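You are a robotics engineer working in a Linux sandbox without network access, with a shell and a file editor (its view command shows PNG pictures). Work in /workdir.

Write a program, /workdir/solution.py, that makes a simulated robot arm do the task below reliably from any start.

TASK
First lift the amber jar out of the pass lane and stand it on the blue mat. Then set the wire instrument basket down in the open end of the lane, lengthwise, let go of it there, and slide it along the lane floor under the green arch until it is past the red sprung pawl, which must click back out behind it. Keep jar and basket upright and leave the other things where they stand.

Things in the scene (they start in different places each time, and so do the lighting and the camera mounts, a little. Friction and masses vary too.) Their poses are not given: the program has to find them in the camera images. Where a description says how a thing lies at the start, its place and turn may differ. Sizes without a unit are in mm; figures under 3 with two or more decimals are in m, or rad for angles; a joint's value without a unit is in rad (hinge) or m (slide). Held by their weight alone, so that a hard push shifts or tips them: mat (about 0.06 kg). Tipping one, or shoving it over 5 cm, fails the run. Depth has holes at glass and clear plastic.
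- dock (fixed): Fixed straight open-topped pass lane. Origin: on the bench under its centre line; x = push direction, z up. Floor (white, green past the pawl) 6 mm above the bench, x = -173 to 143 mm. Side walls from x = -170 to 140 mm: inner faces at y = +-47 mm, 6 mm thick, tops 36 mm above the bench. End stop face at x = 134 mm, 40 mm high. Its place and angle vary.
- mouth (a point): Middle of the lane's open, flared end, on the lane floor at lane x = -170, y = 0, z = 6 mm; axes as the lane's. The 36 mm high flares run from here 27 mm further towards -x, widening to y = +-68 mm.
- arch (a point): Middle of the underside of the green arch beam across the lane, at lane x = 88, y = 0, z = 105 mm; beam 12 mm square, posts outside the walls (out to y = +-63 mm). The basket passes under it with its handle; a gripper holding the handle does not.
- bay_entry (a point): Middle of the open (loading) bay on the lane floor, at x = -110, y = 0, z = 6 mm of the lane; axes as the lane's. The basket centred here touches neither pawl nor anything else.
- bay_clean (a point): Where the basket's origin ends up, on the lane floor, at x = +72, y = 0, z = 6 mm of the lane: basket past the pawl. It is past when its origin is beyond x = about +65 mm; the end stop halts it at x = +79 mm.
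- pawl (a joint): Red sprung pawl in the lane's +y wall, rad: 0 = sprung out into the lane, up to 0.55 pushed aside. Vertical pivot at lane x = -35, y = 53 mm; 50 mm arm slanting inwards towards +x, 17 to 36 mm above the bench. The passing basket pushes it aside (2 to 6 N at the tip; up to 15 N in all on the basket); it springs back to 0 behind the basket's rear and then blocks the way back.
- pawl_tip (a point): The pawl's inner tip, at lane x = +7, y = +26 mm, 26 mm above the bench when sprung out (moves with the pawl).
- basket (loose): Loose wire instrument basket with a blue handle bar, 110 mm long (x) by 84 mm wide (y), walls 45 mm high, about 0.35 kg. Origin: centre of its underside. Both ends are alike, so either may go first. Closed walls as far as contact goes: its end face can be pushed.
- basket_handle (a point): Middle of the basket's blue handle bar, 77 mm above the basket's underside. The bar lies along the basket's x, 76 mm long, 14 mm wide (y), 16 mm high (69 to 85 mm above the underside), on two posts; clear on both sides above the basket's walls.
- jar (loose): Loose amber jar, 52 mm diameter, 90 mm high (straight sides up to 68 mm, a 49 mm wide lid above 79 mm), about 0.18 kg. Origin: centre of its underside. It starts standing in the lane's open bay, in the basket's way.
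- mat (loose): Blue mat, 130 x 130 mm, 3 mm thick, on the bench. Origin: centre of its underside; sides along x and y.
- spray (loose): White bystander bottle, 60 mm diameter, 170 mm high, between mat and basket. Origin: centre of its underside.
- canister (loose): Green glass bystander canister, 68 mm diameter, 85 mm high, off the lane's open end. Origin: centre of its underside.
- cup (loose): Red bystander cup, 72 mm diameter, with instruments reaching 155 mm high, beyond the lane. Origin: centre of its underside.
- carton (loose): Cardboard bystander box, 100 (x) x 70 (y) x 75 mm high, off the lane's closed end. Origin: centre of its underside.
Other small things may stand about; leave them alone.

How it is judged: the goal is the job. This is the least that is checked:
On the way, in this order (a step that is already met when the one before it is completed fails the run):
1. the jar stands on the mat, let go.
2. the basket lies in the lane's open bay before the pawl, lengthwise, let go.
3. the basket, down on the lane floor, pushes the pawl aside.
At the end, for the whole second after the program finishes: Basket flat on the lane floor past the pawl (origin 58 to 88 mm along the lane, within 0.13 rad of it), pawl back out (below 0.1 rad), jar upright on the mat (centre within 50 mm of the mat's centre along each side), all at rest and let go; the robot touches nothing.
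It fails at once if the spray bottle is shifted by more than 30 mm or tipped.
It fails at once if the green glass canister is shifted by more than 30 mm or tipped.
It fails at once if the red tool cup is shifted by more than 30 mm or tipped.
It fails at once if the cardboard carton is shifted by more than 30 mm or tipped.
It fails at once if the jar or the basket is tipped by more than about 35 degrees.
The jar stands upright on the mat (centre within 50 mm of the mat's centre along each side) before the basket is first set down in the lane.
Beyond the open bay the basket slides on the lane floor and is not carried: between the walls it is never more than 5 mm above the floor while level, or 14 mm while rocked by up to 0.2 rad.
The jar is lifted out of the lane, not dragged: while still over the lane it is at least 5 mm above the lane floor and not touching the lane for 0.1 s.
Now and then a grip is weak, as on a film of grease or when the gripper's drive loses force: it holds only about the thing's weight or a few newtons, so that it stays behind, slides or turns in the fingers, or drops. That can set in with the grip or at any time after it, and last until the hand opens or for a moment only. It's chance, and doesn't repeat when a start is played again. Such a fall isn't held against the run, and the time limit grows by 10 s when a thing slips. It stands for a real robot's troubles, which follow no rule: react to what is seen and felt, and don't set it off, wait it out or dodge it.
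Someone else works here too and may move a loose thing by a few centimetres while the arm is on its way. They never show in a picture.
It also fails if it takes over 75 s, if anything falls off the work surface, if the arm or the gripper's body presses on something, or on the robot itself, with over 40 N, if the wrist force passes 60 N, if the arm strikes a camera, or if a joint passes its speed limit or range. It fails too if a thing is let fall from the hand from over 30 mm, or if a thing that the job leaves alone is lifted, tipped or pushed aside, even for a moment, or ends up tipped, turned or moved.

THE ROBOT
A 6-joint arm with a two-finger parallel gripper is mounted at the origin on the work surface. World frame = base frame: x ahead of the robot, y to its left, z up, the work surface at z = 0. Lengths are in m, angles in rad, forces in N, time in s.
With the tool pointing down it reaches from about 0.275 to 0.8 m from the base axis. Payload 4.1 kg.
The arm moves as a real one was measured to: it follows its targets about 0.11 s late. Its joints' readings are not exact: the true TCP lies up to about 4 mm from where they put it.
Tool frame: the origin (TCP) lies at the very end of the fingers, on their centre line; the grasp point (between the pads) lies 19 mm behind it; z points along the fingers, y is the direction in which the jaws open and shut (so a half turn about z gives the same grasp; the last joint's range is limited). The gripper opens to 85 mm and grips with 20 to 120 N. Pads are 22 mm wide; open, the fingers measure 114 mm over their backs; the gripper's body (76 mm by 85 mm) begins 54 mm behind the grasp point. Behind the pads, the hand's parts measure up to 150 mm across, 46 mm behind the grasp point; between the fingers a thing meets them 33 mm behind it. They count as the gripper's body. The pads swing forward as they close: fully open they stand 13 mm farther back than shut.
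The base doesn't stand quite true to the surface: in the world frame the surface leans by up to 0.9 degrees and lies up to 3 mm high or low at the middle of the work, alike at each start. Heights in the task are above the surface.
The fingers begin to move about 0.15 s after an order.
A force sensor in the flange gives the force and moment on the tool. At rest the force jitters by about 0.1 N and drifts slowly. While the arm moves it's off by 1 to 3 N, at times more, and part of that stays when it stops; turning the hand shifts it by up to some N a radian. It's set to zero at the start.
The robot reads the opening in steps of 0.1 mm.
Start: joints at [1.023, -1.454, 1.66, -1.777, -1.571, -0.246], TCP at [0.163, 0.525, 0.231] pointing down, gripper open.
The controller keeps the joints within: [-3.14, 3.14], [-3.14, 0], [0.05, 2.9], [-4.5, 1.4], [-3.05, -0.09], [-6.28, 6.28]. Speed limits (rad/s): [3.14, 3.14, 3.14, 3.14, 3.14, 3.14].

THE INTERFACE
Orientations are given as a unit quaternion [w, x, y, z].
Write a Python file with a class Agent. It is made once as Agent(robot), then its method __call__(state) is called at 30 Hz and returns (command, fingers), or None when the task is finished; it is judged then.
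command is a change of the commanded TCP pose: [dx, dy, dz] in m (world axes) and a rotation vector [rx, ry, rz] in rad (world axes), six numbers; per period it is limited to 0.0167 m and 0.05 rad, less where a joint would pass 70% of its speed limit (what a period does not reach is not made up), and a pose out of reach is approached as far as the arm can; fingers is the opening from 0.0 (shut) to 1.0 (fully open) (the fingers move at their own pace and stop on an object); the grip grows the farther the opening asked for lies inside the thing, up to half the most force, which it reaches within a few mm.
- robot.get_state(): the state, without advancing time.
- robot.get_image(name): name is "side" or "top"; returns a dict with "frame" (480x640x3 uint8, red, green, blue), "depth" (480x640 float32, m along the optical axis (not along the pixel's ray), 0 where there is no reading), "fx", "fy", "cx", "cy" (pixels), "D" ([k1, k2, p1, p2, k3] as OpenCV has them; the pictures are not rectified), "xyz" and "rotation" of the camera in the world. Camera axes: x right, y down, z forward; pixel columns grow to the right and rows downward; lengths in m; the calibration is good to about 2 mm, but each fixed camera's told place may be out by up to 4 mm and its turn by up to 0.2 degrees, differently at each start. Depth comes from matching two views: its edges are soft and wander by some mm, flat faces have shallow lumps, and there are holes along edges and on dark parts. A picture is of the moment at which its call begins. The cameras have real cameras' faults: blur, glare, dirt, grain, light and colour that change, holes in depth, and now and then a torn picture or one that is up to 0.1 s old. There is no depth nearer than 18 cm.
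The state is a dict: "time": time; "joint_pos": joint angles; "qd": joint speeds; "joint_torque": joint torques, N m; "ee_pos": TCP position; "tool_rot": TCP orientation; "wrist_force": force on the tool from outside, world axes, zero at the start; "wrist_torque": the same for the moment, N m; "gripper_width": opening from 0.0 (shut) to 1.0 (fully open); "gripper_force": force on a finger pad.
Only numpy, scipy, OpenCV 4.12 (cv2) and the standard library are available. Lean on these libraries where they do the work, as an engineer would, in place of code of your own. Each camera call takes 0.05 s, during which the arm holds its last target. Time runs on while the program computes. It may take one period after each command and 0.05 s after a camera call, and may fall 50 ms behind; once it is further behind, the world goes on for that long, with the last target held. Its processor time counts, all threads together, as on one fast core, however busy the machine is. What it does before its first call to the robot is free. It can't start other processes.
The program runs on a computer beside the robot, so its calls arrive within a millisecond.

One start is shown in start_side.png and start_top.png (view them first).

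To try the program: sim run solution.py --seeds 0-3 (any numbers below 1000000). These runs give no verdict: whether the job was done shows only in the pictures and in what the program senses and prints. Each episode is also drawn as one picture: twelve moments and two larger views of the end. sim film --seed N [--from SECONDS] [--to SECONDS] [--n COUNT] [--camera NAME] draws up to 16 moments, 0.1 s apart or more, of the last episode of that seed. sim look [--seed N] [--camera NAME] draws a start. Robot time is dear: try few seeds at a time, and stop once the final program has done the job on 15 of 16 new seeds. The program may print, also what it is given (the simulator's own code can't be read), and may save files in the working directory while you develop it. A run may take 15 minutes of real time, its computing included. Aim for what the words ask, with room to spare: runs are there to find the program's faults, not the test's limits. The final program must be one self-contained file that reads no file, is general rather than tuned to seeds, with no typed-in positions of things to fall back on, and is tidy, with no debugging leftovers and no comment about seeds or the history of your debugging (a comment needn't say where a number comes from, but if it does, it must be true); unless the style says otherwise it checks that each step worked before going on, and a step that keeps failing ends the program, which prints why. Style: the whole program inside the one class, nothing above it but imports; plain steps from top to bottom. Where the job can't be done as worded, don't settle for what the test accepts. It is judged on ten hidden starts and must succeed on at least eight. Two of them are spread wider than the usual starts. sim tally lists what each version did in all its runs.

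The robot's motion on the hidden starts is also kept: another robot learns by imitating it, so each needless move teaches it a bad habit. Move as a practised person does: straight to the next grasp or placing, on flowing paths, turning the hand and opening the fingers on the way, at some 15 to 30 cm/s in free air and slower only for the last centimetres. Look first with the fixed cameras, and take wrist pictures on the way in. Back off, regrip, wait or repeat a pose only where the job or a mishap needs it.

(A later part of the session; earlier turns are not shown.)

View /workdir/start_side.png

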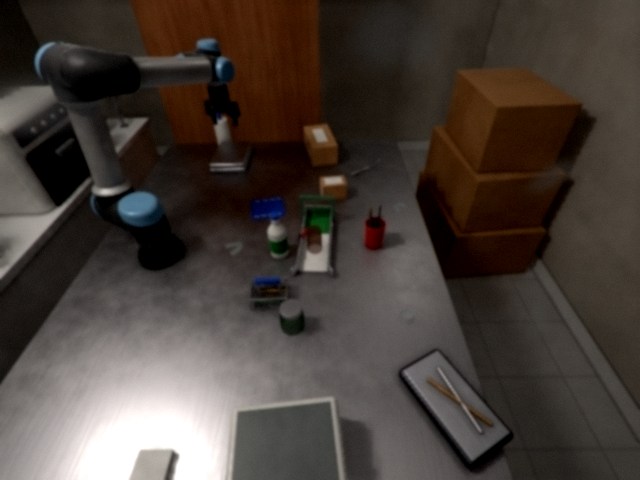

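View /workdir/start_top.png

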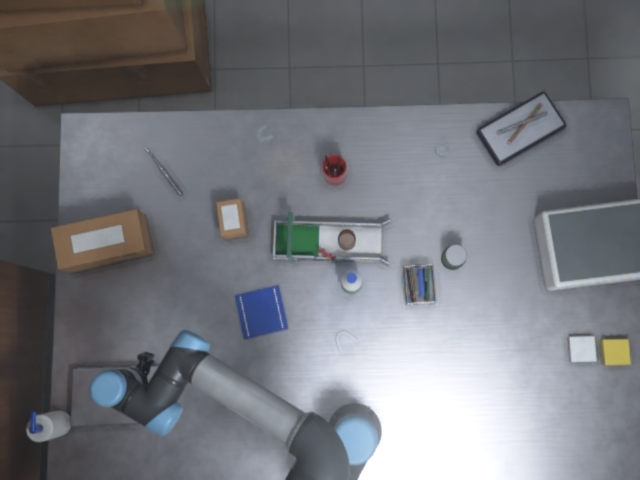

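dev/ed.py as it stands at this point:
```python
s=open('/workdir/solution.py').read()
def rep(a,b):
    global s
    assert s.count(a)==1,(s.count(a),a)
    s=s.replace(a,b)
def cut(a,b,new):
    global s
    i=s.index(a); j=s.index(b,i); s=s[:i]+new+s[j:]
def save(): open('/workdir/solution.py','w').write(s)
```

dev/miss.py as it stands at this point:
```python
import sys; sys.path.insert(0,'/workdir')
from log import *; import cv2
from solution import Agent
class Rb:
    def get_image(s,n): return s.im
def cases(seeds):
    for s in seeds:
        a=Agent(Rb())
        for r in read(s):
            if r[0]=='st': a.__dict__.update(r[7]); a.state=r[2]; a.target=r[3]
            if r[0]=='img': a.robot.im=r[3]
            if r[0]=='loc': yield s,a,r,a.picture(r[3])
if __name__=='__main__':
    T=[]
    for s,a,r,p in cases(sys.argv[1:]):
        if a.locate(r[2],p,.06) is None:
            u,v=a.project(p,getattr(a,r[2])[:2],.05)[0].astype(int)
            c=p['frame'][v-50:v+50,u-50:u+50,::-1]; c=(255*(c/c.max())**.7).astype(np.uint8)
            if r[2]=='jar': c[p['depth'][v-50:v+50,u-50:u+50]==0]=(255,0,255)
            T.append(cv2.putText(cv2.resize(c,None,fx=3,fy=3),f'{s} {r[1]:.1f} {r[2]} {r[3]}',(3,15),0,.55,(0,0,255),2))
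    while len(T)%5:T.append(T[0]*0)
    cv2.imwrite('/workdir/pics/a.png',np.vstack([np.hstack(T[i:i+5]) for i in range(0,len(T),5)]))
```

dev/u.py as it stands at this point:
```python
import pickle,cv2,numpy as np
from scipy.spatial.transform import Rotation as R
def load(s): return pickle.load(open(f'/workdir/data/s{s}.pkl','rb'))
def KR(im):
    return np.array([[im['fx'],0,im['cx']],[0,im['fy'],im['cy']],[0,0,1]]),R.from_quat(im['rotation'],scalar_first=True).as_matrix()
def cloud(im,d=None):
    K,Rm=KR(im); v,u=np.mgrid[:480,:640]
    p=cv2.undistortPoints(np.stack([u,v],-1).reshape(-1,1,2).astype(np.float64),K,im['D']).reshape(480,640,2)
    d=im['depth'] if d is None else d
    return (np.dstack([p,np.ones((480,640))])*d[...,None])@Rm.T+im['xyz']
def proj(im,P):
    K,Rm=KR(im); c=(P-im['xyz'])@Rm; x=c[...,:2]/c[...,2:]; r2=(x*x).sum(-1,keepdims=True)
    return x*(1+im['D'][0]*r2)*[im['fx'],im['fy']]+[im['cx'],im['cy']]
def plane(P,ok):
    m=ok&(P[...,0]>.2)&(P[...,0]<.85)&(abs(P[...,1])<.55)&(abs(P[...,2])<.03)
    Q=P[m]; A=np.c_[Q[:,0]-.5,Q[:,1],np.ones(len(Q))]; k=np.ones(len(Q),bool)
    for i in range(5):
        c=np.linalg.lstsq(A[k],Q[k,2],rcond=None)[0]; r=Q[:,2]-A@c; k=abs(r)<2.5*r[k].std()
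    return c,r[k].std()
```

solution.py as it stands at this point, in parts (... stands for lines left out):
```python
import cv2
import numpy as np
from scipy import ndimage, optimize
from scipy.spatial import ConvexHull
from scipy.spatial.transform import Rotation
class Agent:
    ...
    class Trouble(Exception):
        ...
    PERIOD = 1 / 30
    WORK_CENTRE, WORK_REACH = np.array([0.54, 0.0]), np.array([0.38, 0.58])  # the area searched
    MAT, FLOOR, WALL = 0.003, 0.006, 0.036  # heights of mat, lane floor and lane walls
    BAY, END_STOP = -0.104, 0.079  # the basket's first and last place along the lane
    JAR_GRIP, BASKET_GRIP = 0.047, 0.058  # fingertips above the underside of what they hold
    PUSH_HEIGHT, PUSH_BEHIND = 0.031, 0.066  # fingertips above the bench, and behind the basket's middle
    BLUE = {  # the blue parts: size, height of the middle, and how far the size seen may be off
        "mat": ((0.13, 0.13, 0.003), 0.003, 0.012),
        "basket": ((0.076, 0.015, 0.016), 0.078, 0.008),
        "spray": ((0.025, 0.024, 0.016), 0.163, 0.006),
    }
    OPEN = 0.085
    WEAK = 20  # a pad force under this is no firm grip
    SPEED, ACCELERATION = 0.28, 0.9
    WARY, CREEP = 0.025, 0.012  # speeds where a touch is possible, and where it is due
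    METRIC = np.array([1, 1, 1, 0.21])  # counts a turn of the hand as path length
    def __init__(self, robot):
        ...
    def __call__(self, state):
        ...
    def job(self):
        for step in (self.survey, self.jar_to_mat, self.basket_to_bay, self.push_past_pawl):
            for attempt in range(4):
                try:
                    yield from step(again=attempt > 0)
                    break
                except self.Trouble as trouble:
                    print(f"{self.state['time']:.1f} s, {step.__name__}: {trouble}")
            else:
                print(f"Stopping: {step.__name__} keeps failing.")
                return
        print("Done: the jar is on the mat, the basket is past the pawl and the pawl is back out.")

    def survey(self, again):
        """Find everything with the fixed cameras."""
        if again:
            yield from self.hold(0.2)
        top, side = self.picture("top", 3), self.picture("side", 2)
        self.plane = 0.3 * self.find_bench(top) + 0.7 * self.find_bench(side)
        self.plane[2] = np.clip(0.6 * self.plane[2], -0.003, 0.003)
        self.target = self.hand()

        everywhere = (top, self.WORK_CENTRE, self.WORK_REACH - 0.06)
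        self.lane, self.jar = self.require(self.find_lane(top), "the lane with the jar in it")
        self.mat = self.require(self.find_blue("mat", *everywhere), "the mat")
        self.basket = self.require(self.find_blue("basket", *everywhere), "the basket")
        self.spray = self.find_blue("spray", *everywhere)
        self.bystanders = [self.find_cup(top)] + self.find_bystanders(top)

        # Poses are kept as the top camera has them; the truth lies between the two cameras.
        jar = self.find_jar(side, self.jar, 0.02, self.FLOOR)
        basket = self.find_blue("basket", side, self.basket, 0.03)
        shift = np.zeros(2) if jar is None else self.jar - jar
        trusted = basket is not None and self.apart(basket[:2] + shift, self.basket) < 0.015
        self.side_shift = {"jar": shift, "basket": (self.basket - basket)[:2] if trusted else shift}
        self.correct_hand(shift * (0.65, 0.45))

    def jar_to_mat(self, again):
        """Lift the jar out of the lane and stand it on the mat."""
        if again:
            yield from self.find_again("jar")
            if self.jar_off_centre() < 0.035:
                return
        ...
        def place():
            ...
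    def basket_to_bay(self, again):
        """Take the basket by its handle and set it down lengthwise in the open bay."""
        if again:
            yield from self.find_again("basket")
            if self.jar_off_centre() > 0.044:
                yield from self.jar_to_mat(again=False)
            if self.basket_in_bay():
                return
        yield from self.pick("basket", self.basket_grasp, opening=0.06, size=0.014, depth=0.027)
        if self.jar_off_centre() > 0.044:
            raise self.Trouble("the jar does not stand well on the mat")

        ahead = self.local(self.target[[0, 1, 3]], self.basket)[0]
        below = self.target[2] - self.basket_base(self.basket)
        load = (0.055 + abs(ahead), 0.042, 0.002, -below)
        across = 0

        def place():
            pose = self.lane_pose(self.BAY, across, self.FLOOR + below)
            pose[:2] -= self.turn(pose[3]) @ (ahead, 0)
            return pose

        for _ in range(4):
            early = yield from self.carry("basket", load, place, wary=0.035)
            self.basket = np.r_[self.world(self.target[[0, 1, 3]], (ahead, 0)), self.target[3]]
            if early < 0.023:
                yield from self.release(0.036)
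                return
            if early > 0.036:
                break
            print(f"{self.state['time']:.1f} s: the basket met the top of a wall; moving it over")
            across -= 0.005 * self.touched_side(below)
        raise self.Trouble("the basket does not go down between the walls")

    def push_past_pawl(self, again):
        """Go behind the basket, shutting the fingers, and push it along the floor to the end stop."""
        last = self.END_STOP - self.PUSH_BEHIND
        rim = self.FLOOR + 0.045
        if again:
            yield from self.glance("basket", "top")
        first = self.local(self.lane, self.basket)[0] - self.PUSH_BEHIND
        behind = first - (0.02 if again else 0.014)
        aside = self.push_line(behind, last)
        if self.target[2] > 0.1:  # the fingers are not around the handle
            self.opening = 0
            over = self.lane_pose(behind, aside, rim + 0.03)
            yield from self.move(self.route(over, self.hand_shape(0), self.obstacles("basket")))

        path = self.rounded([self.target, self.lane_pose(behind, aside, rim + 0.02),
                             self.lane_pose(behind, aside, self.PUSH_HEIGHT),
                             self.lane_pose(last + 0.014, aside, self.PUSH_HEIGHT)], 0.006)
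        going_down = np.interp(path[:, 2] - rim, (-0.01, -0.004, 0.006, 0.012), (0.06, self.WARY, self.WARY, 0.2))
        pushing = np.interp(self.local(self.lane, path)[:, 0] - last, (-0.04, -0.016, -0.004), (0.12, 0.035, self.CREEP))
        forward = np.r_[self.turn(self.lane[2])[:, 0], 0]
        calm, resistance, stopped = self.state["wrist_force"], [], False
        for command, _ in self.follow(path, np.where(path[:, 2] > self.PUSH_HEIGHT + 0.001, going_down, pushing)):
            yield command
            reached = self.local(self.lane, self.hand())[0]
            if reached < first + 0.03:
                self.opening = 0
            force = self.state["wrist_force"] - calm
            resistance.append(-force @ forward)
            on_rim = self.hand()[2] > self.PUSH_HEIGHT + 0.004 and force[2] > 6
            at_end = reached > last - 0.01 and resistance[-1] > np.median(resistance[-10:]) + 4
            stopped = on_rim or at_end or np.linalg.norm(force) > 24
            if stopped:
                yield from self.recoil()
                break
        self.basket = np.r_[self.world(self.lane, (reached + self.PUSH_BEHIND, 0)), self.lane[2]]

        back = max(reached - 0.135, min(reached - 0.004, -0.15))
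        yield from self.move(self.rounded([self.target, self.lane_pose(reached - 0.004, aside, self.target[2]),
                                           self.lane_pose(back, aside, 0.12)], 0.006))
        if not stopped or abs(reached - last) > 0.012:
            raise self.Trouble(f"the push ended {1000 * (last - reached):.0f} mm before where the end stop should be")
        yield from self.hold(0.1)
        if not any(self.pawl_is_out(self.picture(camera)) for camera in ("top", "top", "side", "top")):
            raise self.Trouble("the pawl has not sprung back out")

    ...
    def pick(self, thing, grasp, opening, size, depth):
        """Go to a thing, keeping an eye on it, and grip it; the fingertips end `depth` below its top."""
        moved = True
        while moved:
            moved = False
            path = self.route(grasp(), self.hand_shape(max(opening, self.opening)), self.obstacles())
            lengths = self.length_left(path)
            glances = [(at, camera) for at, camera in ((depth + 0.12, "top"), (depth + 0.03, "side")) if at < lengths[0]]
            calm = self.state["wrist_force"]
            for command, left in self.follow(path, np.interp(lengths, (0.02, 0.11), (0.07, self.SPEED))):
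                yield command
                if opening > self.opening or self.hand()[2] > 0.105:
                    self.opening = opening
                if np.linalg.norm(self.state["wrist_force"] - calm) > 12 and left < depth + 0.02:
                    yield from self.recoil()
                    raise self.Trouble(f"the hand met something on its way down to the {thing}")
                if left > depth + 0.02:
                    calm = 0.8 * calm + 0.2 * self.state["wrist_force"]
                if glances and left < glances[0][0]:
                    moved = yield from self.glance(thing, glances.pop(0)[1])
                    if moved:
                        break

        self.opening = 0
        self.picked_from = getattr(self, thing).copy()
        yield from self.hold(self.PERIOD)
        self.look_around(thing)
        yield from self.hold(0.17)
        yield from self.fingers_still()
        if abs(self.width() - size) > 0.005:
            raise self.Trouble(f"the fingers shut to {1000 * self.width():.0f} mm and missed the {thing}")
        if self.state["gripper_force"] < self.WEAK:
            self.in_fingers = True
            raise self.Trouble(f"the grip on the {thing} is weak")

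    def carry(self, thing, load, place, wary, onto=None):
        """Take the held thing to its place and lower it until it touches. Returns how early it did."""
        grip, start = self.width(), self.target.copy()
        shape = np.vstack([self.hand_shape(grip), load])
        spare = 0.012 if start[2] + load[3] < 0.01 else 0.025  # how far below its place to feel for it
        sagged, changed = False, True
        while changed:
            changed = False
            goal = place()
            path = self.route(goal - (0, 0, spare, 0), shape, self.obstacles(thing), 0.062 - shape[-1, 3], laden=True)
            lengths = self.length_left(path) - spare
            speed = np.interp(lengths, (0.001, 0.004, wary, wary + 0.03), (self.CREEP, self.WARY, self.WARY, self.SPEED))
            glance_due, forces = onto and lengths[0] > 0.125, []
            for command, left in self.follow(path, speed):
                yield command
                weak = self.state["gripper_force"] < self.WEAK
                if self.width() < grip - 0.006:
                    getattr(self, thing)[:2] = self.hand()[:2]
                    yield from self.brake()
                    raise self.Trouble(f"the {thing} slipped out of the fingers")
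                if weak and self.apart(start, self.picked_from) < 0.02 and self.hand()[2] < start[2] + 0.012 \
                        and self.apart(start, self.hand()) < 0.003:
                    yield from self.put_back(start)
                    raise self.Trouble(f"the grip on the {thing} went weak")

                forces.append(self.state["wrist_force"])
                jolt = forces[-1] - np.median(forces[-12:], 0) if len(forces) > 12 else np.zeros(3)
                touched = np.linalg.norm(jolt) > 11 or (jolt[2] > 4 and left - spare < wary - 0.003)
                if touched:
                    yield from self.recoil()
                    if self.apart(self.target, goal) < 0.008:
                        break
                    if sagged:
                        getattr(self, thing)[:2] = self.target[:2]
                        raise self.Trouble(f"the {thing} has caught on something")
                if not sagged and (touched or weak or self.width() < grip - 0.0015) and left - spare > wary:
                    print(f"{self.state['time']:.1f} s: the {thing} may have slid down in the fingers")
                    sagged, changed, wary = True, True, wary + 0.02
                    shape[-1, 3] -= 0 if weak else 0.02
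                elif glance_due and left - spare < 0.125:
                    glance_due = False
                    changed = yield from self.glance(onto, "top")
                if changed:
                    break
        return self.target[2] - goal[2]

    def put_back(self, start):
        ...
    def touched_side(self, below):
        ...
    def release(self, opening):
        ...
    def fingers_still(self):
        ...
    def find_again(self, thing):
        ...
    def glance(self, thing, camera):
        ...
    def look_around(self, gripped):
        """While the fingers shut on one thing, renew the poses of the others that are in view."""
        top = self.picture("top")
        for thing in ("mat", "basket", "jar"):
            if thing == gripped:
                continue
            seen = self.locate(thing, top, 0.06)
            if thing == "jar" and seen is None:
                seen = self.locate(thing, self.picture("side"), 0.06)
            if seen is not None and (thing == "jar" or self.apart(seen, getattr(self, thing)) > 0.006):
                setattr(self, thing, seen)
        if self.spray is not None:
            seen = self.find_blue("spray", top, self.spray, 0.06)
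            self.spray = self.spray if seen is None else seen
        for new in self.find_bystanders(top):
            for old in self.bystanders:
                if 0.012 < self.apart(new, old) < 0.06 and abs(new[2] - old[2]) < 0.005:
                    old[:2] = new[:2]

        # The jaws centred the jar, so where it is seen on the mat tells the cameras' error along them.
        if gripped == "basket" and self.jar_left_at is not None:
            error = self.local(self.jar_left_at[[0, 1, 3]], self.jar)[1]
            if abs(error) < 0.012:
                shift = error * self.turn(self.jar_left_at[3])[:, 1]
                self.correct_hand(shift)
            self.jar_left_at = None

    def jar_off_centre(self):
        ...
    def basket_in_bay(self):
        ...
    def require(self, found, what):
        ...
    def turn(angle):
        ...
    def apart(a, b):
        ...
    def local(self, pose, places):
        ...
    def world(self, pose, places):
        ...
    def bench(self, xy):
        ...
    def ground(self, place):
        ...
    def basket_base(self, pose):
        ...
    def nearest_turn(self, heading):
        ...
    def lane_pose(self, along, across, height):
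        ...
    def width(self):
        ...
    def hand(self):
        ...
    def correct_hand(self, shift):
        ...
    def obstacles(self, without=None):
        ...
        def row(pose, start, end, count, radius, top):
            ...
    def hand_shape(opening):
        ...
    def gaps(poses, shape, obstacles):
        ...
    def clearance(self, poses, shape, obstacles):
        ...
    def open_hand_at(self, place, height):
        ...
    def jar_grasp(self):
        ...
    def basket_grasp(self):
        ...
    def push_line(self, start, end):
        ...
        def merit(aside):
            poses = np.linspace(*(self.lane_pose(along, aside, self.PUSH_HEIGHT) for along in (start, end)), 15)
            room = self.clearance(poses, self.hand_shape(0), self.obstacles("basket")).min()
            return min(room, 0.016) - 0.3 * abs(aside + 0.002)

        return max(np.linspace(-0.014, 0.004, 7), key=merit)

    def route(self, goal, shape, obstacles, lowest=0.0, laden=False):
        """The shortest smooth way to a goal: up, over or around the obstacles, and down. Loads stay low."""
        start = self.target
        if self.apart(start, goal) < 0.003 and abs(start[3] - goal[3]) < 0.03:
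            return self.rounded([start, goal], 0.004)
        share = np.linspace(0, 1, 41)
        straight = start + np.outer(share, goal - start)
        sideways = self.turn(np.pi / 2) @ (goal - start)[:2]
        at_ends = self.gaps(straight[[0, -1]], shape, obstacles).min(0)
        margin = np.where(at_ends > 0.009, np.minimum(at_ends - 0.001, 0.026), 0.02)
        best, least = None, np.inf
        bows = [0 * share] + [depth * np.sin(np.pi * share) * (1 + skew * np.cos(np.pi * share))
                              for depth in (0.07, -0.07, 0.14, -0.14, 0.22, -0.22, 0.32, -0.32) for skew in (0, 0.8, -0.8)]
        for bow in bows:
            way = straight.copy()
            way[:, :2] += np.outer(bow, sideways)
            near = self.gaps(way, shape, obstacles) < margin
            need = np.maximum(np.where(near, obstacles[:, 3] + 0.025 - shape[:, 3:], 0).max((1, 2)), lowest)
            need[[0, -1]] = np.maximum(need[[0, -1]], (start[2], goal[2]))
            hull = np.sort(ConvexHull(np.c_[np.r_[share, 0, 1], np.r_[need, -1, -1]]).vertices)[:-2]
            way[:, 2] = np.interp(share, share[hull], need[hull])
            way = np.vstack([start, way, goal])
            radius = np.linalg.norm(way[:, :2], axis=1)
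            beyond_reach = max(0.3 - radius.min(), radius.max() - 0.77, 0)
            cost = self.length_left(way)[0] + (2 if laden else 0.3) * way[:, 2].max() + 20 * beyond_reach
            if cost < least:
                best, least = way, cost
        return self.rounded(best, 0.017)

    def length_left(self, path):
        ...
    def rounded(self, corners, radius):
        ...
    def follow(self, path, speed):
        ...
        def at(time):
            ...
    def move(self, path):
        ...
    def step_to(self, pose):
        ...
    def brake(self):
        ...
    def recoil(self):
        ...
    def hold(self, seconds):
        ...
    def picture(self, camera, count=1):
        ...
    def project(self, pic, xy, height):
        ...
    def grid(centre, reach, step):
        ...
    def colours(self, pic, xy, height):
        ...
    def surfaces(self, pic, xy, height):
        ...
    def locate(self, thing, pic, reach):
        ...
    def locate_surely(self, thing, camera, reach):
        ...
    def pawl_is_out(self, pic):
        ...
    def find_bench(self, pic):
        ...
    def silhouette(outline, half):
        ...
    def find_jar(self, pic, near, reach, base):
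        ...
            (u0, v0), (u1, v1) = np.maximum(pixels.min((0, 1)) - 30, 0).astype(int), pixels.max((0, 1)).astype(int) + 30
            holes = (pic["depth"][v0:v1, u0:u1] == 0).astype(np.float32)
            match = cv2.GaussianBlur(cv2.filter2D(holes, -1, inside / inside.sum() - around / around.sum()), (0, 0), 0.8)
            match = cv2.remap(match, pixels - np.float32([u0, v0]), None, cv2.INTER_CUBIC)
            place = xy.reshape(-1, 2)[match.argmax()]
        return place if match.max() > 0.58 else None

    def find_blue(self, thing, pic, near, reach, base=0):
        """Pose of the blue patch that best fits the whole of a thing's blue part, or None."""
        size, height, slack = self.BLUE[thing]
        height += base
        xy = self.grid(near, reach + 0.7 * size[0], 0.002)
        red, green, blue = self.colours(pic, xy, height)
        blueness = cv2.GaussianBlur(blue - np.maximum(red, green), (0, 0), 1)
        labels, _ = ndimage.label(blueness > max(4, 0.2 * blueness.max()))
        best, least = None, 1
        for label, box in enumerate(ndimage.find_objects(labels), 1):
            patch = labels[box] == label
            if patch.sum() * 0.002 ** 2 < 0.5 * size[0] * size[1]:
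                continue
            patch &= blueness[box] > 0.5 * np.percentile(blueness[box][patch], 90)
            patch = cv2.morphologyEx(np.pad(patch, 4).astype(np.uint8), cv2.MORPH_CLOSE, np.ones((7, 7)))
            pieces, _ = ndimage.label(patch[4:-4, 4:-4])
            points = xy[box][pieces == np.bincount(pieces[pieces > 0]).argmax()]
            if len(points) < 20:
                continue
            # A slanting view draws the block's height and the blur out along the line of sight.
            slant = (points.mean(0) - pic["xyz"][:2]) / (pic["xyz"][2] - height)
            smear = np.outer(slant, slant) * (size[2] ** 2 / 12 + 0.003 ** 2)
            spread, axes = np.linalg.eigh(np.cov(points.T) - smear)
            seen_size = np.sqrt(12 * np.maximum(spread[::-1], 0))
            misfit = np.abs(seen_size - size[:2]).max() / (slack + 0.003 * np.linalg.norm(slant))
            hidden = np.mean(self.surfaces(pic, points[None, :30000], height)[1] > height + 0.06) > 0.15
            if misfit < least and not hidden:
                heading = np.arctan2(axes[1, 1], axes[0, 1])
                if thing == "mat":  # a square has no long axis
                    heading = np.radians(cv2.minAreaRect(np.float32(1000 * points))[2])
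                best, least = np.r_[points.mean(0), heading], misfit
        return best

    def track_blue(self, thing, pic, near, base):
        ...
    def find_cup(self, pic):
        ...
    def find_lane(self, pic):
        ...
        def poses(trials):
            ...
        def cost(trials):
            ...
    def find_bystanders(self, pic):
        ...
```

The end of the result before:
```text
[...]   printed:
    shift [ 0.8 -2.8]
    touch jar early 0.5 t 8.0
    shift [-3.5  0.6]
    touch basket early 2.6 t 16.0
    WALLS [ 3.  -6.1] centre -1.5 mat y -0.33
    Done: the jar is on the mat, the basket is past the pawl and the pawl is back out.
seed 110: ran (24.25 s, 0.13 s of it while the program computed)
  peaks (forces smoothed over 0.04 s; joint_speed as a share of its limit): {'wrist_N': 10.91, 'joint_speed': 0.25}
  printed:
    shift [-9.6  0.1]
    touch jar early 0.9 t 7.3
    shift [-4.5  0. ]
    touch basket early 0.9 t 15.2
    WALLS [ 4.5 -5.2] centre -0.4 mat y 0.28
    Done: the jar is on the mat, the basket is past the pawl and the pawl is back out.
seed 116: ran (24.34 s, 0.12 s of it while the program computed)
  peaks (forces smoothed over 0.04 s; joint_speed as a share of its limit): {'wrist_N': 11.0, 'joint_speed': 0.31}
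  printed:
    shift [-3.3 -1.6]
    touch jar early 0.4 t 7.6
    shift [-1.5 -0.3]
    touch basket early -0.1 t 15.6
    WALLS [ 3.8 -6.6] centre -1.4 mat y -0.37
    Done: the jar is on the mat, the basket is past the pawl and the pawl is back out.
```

```bash
cd /workdir/dev; python3 - <<'E'
from ed import *
import ed
rep("step(again=attempt > 0)","step(attempt)")
ed.s=ed.s.replace("(self, again):","(self, attempt):").replace("if again:","if attempt:").replace("(again=False)","(0)").replace("if again else","if attempt else")
rep('''        if attempt:
            yield from self.hold(0.2)
''','''        if attempt > 1:  # the arm may be hiding something
            yield from self.move(self.rounded([self.target, self.swung(0.2, self.target[2])], 0.01))
        if attempt:
            yield from self.hold(0.3)
''')
rep("self.WORK_REACH - 0.06)","self.WORK_REACH - 0.06, 0, 2)")
rep("def find_blue(self, thing, pic, near, reach, base=0):","def find_blue(self, thing, pic, near, reach, base=0, leeway=1):")
rep("        best, least = None, 1\n","        best, least = None, leeway\n")
cut("        jar = self.find_jar(side, self.jar","        trusted =",'''        jar = self.find_jar(side, self.jar, 0.024, self.FLOOR)
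        if jar is None:
            jar = self.find_jar(self.picture("side", 4), self.jar, 0.024, self.FLOOR)
        basket = self.find_blue("basket", side, self.basket, 0.03)
        if jar is not None:
            shift = self.jar - jar
        else:
            shift = np.zeros(2) if basket is None else np.clip(self.basket - basket, -0.012, 0.012)[:2] * (1, 0)
''')
rep("abs(error) < 0.012:\n                shift = error * self.turn(self.jar_left_at[3])[:, 1]\n                self.correct_hand(shift)","abs(error) < 0.016:\n                self.correct_hand(error * self.turn(self.jar_left_at[3])[:, 1])")
rep('''        moved = True
        while moved:''','''        glances = [(depth + 0.12, "top"), (depth + 0.03, "side")]  # due at these lengths left
        moved = True
        while moved:''')
rep('for at, camera in ((depth + 0.12, "top"), (depth + 0.03, "side")) if','for at, camera in glances if')
rep("sagged, changed = False, True","sagged, changed, glance_due = False, True, onto is not None")
rep("            glance_due, forces = onto and lengths[0] > 0.125, []\n","            forces = []\n")
rep('''                if weak and self.apart(start, self.picked_from) < 0.02 and self.hand()[2] < start[2] + 0.012 \\
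                        and self.apart(start, self.hand()) < 0.003:
''','''                if weak and just_picked and np.linalg.norm((self.hand() - start)[:3]) < 0.012:
''')
rep('''        shape = np.vstack([self.hand_shape(grip), load])
''','''        just_picked = self.apart(start, self.picked_from) < 0.02
        shape = np.vstack([self.hand_shape(grip), load])
''')
rep("shape[-1, 3], laden=True)","shape[-1, 3], thing)")
rep("lowest=0.0, laden=False)","lowest=0.0, load=None)")
rep("(2 if laden else 0.3) * way[:, 2].max() + 20 * beyond_reach\n",'''(2 if load else 0.3) * way[:, 2].max() + 20 * beyond_reach
            if load == "basket":  # it is not to be carried over the lane beyond the open bay
                along, across = self.local(self.lane, way).T
                cost += 40 * np.min([along + 0.072, 0.16 - along, 0.06 - np.abs(across)], 0).max(initial=0)
''')
rep("for depth in (0.07, -0.07, 0.14, -0.14, 0.22, -0.22, 0.32, -0.32) for skew in (0, 0.8, -0.8)]","for depth in np.outer((0.06, 0.12, 0.19, 0.27, 0.36), (1, -1)).ravel() for skew in (0, 0.9, -0.9)]")
rep("        across = 0\n","        across = -0.001\n")
save()
E
cat > t6.py <<'E'
from miss import *; from u import load
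ref=load(0)['top'][0]
for gain,off in((1,0),(1.5,15),(.35,0)):
  bad=[]
  for i in range(2,32):
    a=Agent(Rb());a.robot.im=dict(ref,frame=np.clip(cv2.imread(f'/workdir/pics/look_{i}.png')[...,::-1]*float(gain)+off+np.random.randn(480,640,3)*2,0,255).astype(np.uint8),depth=ref['depth']*0);p=a.picture('top')
    r=[a.find_blue(t,p,a.WORK_CENTRE,a.WORK_REACH-.06,0,2) for t in('mat','basket','spray')]+[a.find_cup(p)]
    if any(x is None for x in r) or abs(r[2][1])>.12 or r[3][0]<.7 or r[0][1]*r[1][1]>0: bad.append((98+i,[None if x is None else x[:2].round(2).tolist() for x in r]))
  print(gain,bad)
E
python3 t6.py; cat -n ../solution.py | sed -n 1,400p; awk 'length>120{print FILENAME":"FNR": "length}' ../solution.py; wc -l ../solution.py
```

```text
1 []
1.5 [(110, [[0.41, 0.26], None, [0.41, -0.02], [0.76, 0.07]])]
0.35 []
     1	import cv2
     2	import numpy as np
     3	from scipy import ndimage, optimize
     4	from scipy.spatial import ConvexHull
     5	from scipy.spatial.transform import Rotation
     6	
     7	
     8	class Agent:
     9	    """Stands the jar on the mat, sets the basket in the lane and pushes it past the pawl.
    10	
    11	    The steps are generators that yield one command per period. A thing's pose is (x, y, heading).
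    12	    The hand always points down; its pose is (x, y, height above the bench, heading), and its jaws
    13	    open at right angles to its heading.
    14	    """
    15	
    16	    class Trouble(Exception):
    17	        """A step did not work."""
    18	
    19	    PERIOD = 1 / 30
    20	    WORK_CENTRE, WORK_REACH = np.array([0.54, 0.0]), np.array([0.38, 0.58])  # the area searched
    21	    MAT, FLOOR, WALL = 0.003, 0.006, 0.036  # heights of mat, lane floor and lane walls
    22	    BAY, END_STOP = -0.104, 0.079  # the basket's first and last place along the lane
    23	    JAR_GRIP, BASKET_GRIP = 0.047, 0.058  # fingertips above the underside of what they hold
    24	    PUSH_HEIGHT, PUSH_BEHIND = 0.031, 0.066  # fingertips above the bench, and behind the basket's middle
    25	    BLUE = {  # the blue parts: size, height of the middle, and how far the size seen may be off
    26	        "mat": ((0.13, 0.13, 0.003), 0.003, 0.012),
    27	        "basket": ((0.076, 0.015, 0.016), 0.078, 0.008),
    28	        "spray": ((0.025, 0.024, 0.016), 0.163, 0.006),
    29	    }
    30	    OPEN = 0.085
    31	    WEAK = 20  # a pad force under this is no firm grip
    32	    SPEED, ACCELERATION = 0.28, 0.9
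    33	    WARY, CREEP = 0.025, 0.012  # speeds where a touch is possible, and where it is due
    34	    METRIC = np.array([1, 1, 1, 0.21])  # counts a turn of the hand as path length
    35	
    36	    def __init__(self, robot):
    37	        self.robot = robot
    38	        self.state = None
    39	        self.plane = np.zeros(3)  # the bench's two slopes and its level
    40	        self.lane = self.jar = self.mat = self.basket = self.spray = None
    41	        self.bystanders = []
    42	        self.hand_shift = np.zeros(2)  # from the arm's readings to the top camera's
    43	        self.side_shift = {"jar": np.zeros(2), "basket": np.zeros(2)}  # the same from the side camera's
    44	        self.jar_left_at = None  # the hand's pose on letting go of the jar
    45	        self.picked_from = None  # where the thing last gripped stood
    46	        self.in_fingers = False  # whether it still stands between the fingers after a mishap
    47	        self.wrenches = []  # the wrist's readings so far
    48	        self.target = None  # the commanded pose
    49	        self.velocity = np.zeros(4)
    50	        self.opening = self.OPEN
    51	        self.steps = self.job()
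    52	
    53	    def __call__(self, state):
    54	        self.state = state
    55	        self.wrenches.append((state["wrist_force"], state["wrist_torque"]))
    56	        return next(self.steps, None)
    57	
    58	    # ------------------------------------------------------------------ the job
    59	
    60	    def job(self):
    61	        for step in (self.survey, self.jar_to_mat, self.basket_to_bay, self.push_past_pawl):
    62	            for attempt in range(4):
    63	                try:
    64	                    yield from step(attempt)
    65	                    break
    66	                except self.Trouble as trouble:
    67	                    print(f"{self.state['time']:.1f} s, {step.__name__}: {trouble}")
    68	            else:
    69	                print(f"Stopping: {step.__name__} keeps failing.")
    70	                return
    71	        print("Done: the jar is on the mat, the basket is past the pawl and the pawl is back out.")
    72	
    73	    def survey(self, attempt):
    74	        """Find everything with the fixed cameras."""
    75	        if attempt > 1:  # the arm may be hiding something
    76	            yield from self.move(self.rounded([self.target, self.swung(0.2, self.target[2])], 0.01))
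    77	        if attempt:
    78	            yield from self.hold(0.3)
    79	        top, side = self.picture("top", 3), self.picture("side", 2)
    80	        self.plane = 0.3 * self.find_bench(top) + 0.7 * self.find_bench(side)
    81	        self.plane[2] = np.clip(0.6 * self.plane[2], -0.003, 0.003)
    82	        self.target = self.hand()
    83	
    84	        everywhere = (top, self.WORK_CENTRE, self.WORK_REACH - 0.06, 0, 2)
    85	        self.lane, self.jar = self.require(self.find_lane(top), "the lane with the jar in it")
    86	        self.mat = self.require(self.find_blue("mat", *everywhere), "the mat")
    87	        self.basket = self.require(self.find_blue("basket", *everywhere), "the basket")
    88	        self.spray = self.find_blue("spray", *everywhere)
    89	        self.bystanders = [self.find_cup(top)] + self.find_bystanders(top)
    90	
    91	        # Poses are kept as the top camera has them; the truth lies between the two cameras.
    92	        jar = self.find_jar(side, self.jar, 0.024, self.FLOOR)
    93	        if jar is None:
    94	            jar = self.find_jar(self.picture("side", 4), self.jar, 0.024, self.FLOOR)
    95	        basket = self.find_blue("basket", side, self.basket, 0.03)
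    96	        if jar is not None:
    97	            shift = self.jar - jar
    98	        else:
    99	            shift = np.zeros(2) if basket is None else np.clip(self.basket - basket, -0.012, 0.012)[:2] * (1, 0)
   100	        trusted = basket is not None and self.apart(basket[:2] + shift, self.basket) < 0.015
   101	        self.side_shift = {"jar": shift, "basket": (self.basket - basket)[:2] if trusted else shift}
   102	        self.correct_hand(shift * (0.65, 0.45))
   103	
   104	    def jar_to_mat(self, attempt):
   105	        """Lift the jar out of the lane and stand it on the mat."""
   106	        if attempt:
   107	            yield from self.find_again("jar")
   108	            if self.jar_off_centre() < 0.035:
   109	                return
   110	        yield from self.pick("jar", self.jar_grasp, opening=self.OPEN, size=0.05, depth=0.043)
   111	
   112	        def place():
   113	            return self.open_hand_at(self.mat, self.MAT + self.JAR_GRIP)
   114	
   115	        grip = self.width()
   116	        early = yield from self.carry("jar", (0, 0, 0.03, -self.JAR_GRIP), place, wary=0.022, onto="mat")
   117	        self.jar = self.hand()[:2]
   118	        self.jar_left_at = self.hand() if abs(early) < 0.015 and self.width() > grip - 0.001 else None
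   119	        yield from self.release(0.078)
   120	
   121	    def basket_to_bay(self, attempt):
   122	        """Take the basket by its handle and set it down lengthwise in the open bay."""
   123	        if attempt:
   124	            yield from self.find_again("basket")
   125	            if self.jar_off_centre() > 0.044:
   126	                yield from self.jar_to_mat(0)
   127	            if self.basket_in_bay():
   128	                return
   129	        yield from self.pick("basket", self.basket_grasp, opening=0.06, size=0.014, depth=0.027)
   130	        if self.jar_off_centre() > 0.044:
   131	            raise self.Trouble("the jar does not stand well on the mat")
   132	
   133	        ahead = self.local(self.target[[0, 1, 3]], self.basket)[0]
   134	        below = self.target[2] - self.basket_base(self.basket)
   135	        load = (0.055 + abs(ahead), 0.042, 0.002, -below)
   136	        across = -0.001
   137	
   138	        def place():
   139	            pose = self.lane_pose(self.BAY, across, self.FLOOR + below)
   140	            pose[:2] -= self.turn(pose[3]) @ (ahead, 0)
   141	            return pose
   142	
   143	        for _ in range(4):
   144	            early = yield from self.carry("basket", load, place, wary=0.035)
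   145	            self.basket = np.r_[self.world(self.target[[0, 1, 3]], (ahead, 0)), self.target[3]]
   146	            if early < 0.023:
   147	                yield from self.release(0.036)
   148	                return
   149	            if early > 0.036:
   150	                break
   151	            print(f"{self.state['time']:.1f} s: the basket met the top of a wall; moving it over")
   152	            across -= 0.005 * self.touched_side(below)
   153	        raise self.Trouble("the basket does not go down between the walls")
   154	
   155	    def push_past_pawl(self, attempt):
   156	        """Go behind the basket, shutting the fingers, and push it along the floor to the end stop."""
   157	        last = self.END_STOP - self.PUSH_BEHIND
   158	        rim = self.FLOOR + 0.045
   159	        if attempt:
   160	            yield from self.glance("basket", "top")
   161	        first = self.local(self.lane, self.basket)[0] - self.PUSH_BEHIND
   162	        behind = first - (0.02 if attempt else 0.014)
   163	        aside = self.push_line(behind, last)
   164	        if self.target[2] > 0.1:  # the fingers are not around the handle
   165	            self.opening = 0
   166	            over = self.lane_pose(behind, aside, rim + 0.03)
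   167	            yield from self.move(self.route(over, self.hand_shape(0), self.obstacles("basket")))
   168	
   169	        path = self.rounded([self.target, self.lane_pose(behind, aside, rim + 0.02),
   170	                             self.lane_pose(behind, aside, self.PUSH_HEIGHT),
   171	                             self.lane_pose(last + 0.014, aside, self.PUSH_HEIGHT)], 0.006)
   172	        going_down = np.interp(path[:, 2] - rim, (-0.01, -0.004, 0.006, 0.012), (0.06, self.WARY, self.WARY, 0.2))
   173	        pushing = np.interp(self.local(self.lane, path)[:, 0] - last, (-0.04, -0.016, -0.004), (0.12, 0.035, self.CREEP))
   174	        forward = np.r_[self.turn(self.lane[2])[:, 0], 0]
   175	        calm, resistance, stopped = self.state["wrist_force"], [], False
   176	        for command, _ in self.follow(path, np.where(path[:, 2] > self.PUSH_HEIGHT + 0.001, going_down, pushing)):
   177	            yield command
   178	            reached = self.local(self.lane, self.hand())[0]
   179	            if reached < first + 0.03:
   180	                self.opening = 0
   181	            force = self.state["wrist_force"] - calm
   182	            resistance.append(-force @ forward)
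   183	            on_rim = self.hand()[2] > self.PUSH_HEIGHT + 0.004 and force[2] > 6
   184	            at_end = reached > last - 0.01 and resistance[-1] > np.median(resistance[-10:]) + 4
   185	            stopped = on_rim or at_end or np.linalg.norm(force) > 24
   186	            if stopped:
   187	                yield from self.recoil()
   188	                break
   189	        self.basket = np.r_[self.world(self.lane, (reached + self.PUSH_BEHIND, 0)), self.lane[2]]
   190	
   191	        back = max(reached - 0.135, min(reached - 0.004, -0.15))
   192	        yield from self.move(self.rounded([self.target, self.lane_pose(reached - 0.004, aside, self.target[2]),
   193	                                           self.lane_pose(back, aside, 0.12)], 0.006))
   194	        if not stopped or abs(reached - last) > 0.012:
   195	            raise self.Trouble(f"the push ended {1000 * (last - reached):.0f} mm before where the end stop should be")
   196	        yield from self.hold(0.1)
   197	        if not any(self.pawl_is_out(self.picture(camera)) for camera in ("top", "top", "side", "top")):
   198	            raise self.Trouble("the pawl has not sprung back out")
   199	
   200	    # ------------------------------------------------------------------ parts of steps
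   201	
   202	    def pick(self, thing, grasp, opening, size, depth):
   203	        """Go to a thing, keeping an eye on it, and grip it; the fingertips end `depth` below its top."""
   204	        glances = [(depth + 0.12, "top"), (depth + 0.03, "side")]  # due at these lengths left
   205	        moved = True
   206	        while moved:
   207	            moved = False
   208	            path = self.route(grasp(), self.hand_shape(max(opening, self.opening)), self.obstacles())
   209	            lengths = self.length_left(path)
   210	            glances = [(at, camera) for at, camera in glances if at < lengths[0]]
   211	            calm = self.state["wrist_force"]
   212	            for command, left in self.follow(path, np.interp(lengths, (0.02, 0.11), (0.07, self.SPEED))):
   213	                yield command
   214	                if opening > self.opening or self.hand()[2] > 0.105:
   215	                    self.opening = opening
   216	                if np.linalg.norm(self.state["wrist_force"] - calm) > 12 and left < depth + 0.02:
   217	                    yield from self.recoil()
   218	                    raise self.Trouble(f"the hand met something on its way down to the {thing}")
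   219	                if left > depth + 0.02:
   220	                    calm = 0.8 * calm + 0.2 * self.state["wrist_force"]
   221	                if glances and left < glances[0][0]:
   222	                    moved = yield from self.glance(thing, glances.pop(0)[1])
   223	                    if moved:
   224	                        break
   225	
   226	        self.opening = 0
   227	        self.picked_from = getattr(self, thing).copy()
   228	        yield from self.hold(self.PERIOD)
   229	        self.look_around(thing)
   230	        yield from self.hold(0.17)
   231	        yield from self.fingers_still()
   232	        if abs(self.width() - size) > 0.005:
   233	            raise self.Trouble(f"the fingers shut to {1000 * self.width():.0f} mm and missed the {thing}")
   234	        if self.state["gripper_force"] < self.WEAK:
   235	            self.in_fingers = True
   236	            raise self.Trouble(f"the grip on the {thing} is weak")
   237	
   238	    def carry(self, thing, load, place, wary, onto=None):
   239	        """Take the held thing to its place and lower it until it touches. Returns how early it did."""
   240	        grip, start = self.width(), self.target.copy()
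   241	        just_picked = self.apart(start, self.picked_from) < 0.02
   242	        shape = np.vstack([self.hand_shape(grip), load])
   243	        spare = 0.012 if start[2] + load[3] < 0.01 else 0.025  # how far below its place to feel for it
   244	        sagged, changed, glance_due = False, True, onto is not None
   245	        while changed:
   246	            changed = False
   247	            goal = place()
   248	            path = self.route(goal - (0, 0, spare, 0), shape, self.obstacles(thing), 0.062 - shape[-1, 3], thing)
   249	            lengths = self.length_left(path) - spare
   250	            speed = np.interp(lengths, (0.001, 0.004, wary, wary + 0.03), (self.CREEP, self.WARY, self.WARY, self.SPEED))
   251	            forces = []
   252	            for command, left in self.follow(path, speed):
   253	                yield command
   254	                weak = self.state["gripper_force"] < self.WEAK
   255	                if self.width() < grip - 0.006:
   256	                    getattr(self, thing)[:2] = self.hand()[:2]
   257	                    yield from self.brake()
   258	                    raise self.Trouble(f"the {thing} slipped out of the fingers")
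   259	                if weak and just_picked and np.linalg.norm((self.hand() - start)[:3]) < 0.012:
   260	                    yield from self.put_back(start)
   261	                    raise self.Trouble(f"the grip on the {thing} went weak")
   262	
   263	                forces.append(self.state["wrist_force"])
   264	                jolt = forces[-1] - np.median(forces[-12:], 0) if len(forces) > 12 else np.zeros(3)
   265	                touched = np.linalg.norm(jolt) > 11 or (jolt[2] > 4 and left - spare < wary - 0.003)
   266	                if touched:
   267	                    yield from self.recoil()
   268	                    if self.apart(self.target, goal) < 0.008:
   269	                        break
   270	                    if sagged:
   271	                        getattr(self, thing)[:2] = self.target[:2]
   272	                        raise self.Trouble(f"the {thing} has caught on something")
   273	                if not sagged and (touched or weak or self.width() < grip - 0.0015) and left - spare > wary:
   274	                    print(f"{self.state['time']:.1f} s: the {thing} may have slid down in the fingers")
   275	                    sagged, changed, wary = True, True, wary + 0.02
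   276	                    shape[-1, 3] -= 0 if weak else 0.02
   277	                elif glance_due and left - spare < 0.125:
   278	                    glance_due = False
   279	                    changed = yield from self.glance(onto, "top")
   280	                if changed:
   281	                    break
   282	        return self.target[2] - goal[2]
   283	
   284	    def put_back(self, start):
   285	        """Lower a thing that has only just been lifted to where it stood."""
   286	        yield from self.recoil()
   287	        yield from self.hold(0.1)
   288	        hanging = self.state["wrist_force"][2]
   289	        for command, _ in self.follow(self.rounded([self.target, start], 0.004), self.WARY):
   290	            yield command
   291	            if self.state["wrist_force"][2] > hanging + 7:
   292	                yield from self.recoil()
   293	                break
   294	        self.in_fingers = self.width() > 0.008
   295	
   296	    def touched_side(self, below):
   297	        """+1 if the held basket rests on the lane's +y wall, -1 if on the other, by the wrist's moment."""
   298	        force, moment = np.mean(self.wrenches[-3:-1], 0) - np.mean(self.wrenches[-8:-4], 0)
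   299	        moment = moment - np.cross((0, 0, -0.25 - below), force)
   300	        return np.sign(moment[:2] @ self.turn(self.lane[2])[:, 0])
   301	
   302	    def release(self, opening):
   303	        grip, self.opening = self.width(), opening
   304	        for _ in range(45):
   305	            if self.width() > min(grip + 0.008, opening - 0.002):
   306	                return
   307	            yield from self.hold(self.PERIOD)
   308	        raise self.Trouble("the fingers do not open")
   309	
   310	    def fingers_still(self):
   311	        widths = []
   312	        while len(widths) < 60 and (len(widths) < 3 or np.ptp(widths[-3:]) > 0.0003):
   313	            yield from self.hold(self.PERIOD)
   314	            widths.append(self.width())
   315	
   316	    def find_again(self, thing):
   317	        """After a mishap: let go, lift clear and look, moving aside only if the arm hides the thing."""
   318	        yield from self.release(self.OPEN if thing == "jar" else 0.06)
   319	        if self.in_fingers:
   320	            self.in_fingers = False
   321	            yield from self.fingers_still()
   322	            return
   323	        clear = np.r_[self.target[:2], max(self.target[2], 0.125), self.target[3]]
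   324	        yield from self.move(self.rounded([self.target, clear], 0.01))
   325	        yield from self.fingers_still()
   326	        seen = self.locate_surely(thing, "side", 0.03)
   327	        if seen is None or self.apart(seen, self.picked_from) > 0.015:
   328	            # The forearm is clockwise of the hand, so a swing that way uncovers the place soonest.
   329	            swing = -0.17 / np.linalg.norm(clear[:2])
   330	            aside = np.r_[self.turn(swing) @ clear[:2], 0.2, clear[3]]
   331	            yield from self.move(self.route(aside, self.hand_shape(self.OPEN), self.obstacles(), lowest=0.15))
   332	            yield from self.hold(0.1)
   333	            seen = self.locate_surely(thing, "top", 0.16)
   334	        setattr(self, thing, self.require(seen, f"the {thing} standing upright"))
   335	
   336	    def glance(self, thing, camera):
   337	        """Look at a thing in passing. True if it has moved, in which case its pose is renewed."""
   338	        yield self.step_to(self.target + self.velocity * (self.PERIOD + 0.022))  # bridges the camera's pause
   339	        known = getattr(self, thing)
   340	        least = 0.014 if (thing, camera) == ("basket", "side") else 0.007
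   341	        seen = self.locate(thing, self.picture(camera), 0.06)
   342	        if seen is None or self.apart(seen, known) < least:
   343	            return False
   344	        second = self.locate(thing, self.picture(camera), 0.06)
   345	        if second is not None and self.apart(second, known) < least:
   346	            return False
   347	        print(f"{self.state['time']:.1f} s: the {thing} has moved by {1000 * self.apart(seen, known):.0f} mm")
   348	        setattr(self, thing, seen)
   349	        return True
   350	
   351	    def look_around(self, gripped):
   352	        """While the fingers shut on one thing, renew the poses of the others that are in view."""
   353	        top = self.picture("top")
   354	        for thing in ("mat", "basket", "jar"):
   355	            if thing == gripped:
   356	                continue
   357	            seen = self.locate(thing, top, 0.06)
   358	            if thing == "jar" and seen is None:
   359	                seen = self.locate(thing, self.picture("side"), 0.06)
   360	            if seen is not None and (thing == "jar" or self.apart(seen, getattr(self, thing)) > 0.006):
   361	                setattr(self, thing, seen)
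   362	        if self.spray is not None:
   363	            seen = self.find_blue("spray", top, self.spray, 0.06)
   364	            self.spray = self.spray if seen is None else seen
   365	        for new in self.find_bystanders(top):
   366	            for old in self.bystanders:
   367	                if 0.012 < self.apart(new, old) < 0.06 and abs(new[2] - old[2]) < 0.005:
   368	                    old[:2] = new[:2]
   369	
   370	        # The jaws centred the jar, so where it is seen on the mat tells the cameras' error along them.
   371	        if gripped == "basket" and self.jar_left_at is not None:
   372	            error = self.local(self.jar_left_at[[0, 1, 3]], self.jar)[1]
   373	            if abs(error) < 0.016:
   374	                self.correct_hand(error * self.turn(self.jar_left_at[3])[:, 1])
   375	            self.jar_left_at = None
   376	
   377	    def jar_off_centre(self):
   378	        return np.abs(self.local(self.mat, self.jar)).max()
   379	
   380	    def basket_in_bay(self):
   381	        off = np.abs(self.local(self.lane, self.basket) - (self.BAY, 0))
   382	        return off[0] < 0.012 and off[1] < 0.006 and abs(np.sin(self.basket[2] - self.lane[2])) < 0.07
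   383	
   384	    def require(self, found, what):
   385	        if found is None:
   386	            raise self.Trouble(f"cannot see {what}")
   387	        return found
   388	
   389	    # ------------------------------------------------------------------ geometry
   390	
   391	    @staticmethod
   392	    def turn(angle):
   393	        return np.array([[np.cos(angle), -np.sin(angle)], [np.sin(angle), np.cos(angle)]])
   394	
   395	    @staticmethod
   396	    def apart(a, b):
   397	        return np.linalg.norm(a[:2] - b[:2])
   398	
   399	    def local(self, pose, places):
   400	        return (places[..., :2] - pose[:2]) @ self.turn(pose[2])
../solution.py:173: 121
../solution.py:250: 121
../solution.py:525: 128
../solution.py:729: 121
878 ../solution.py
```

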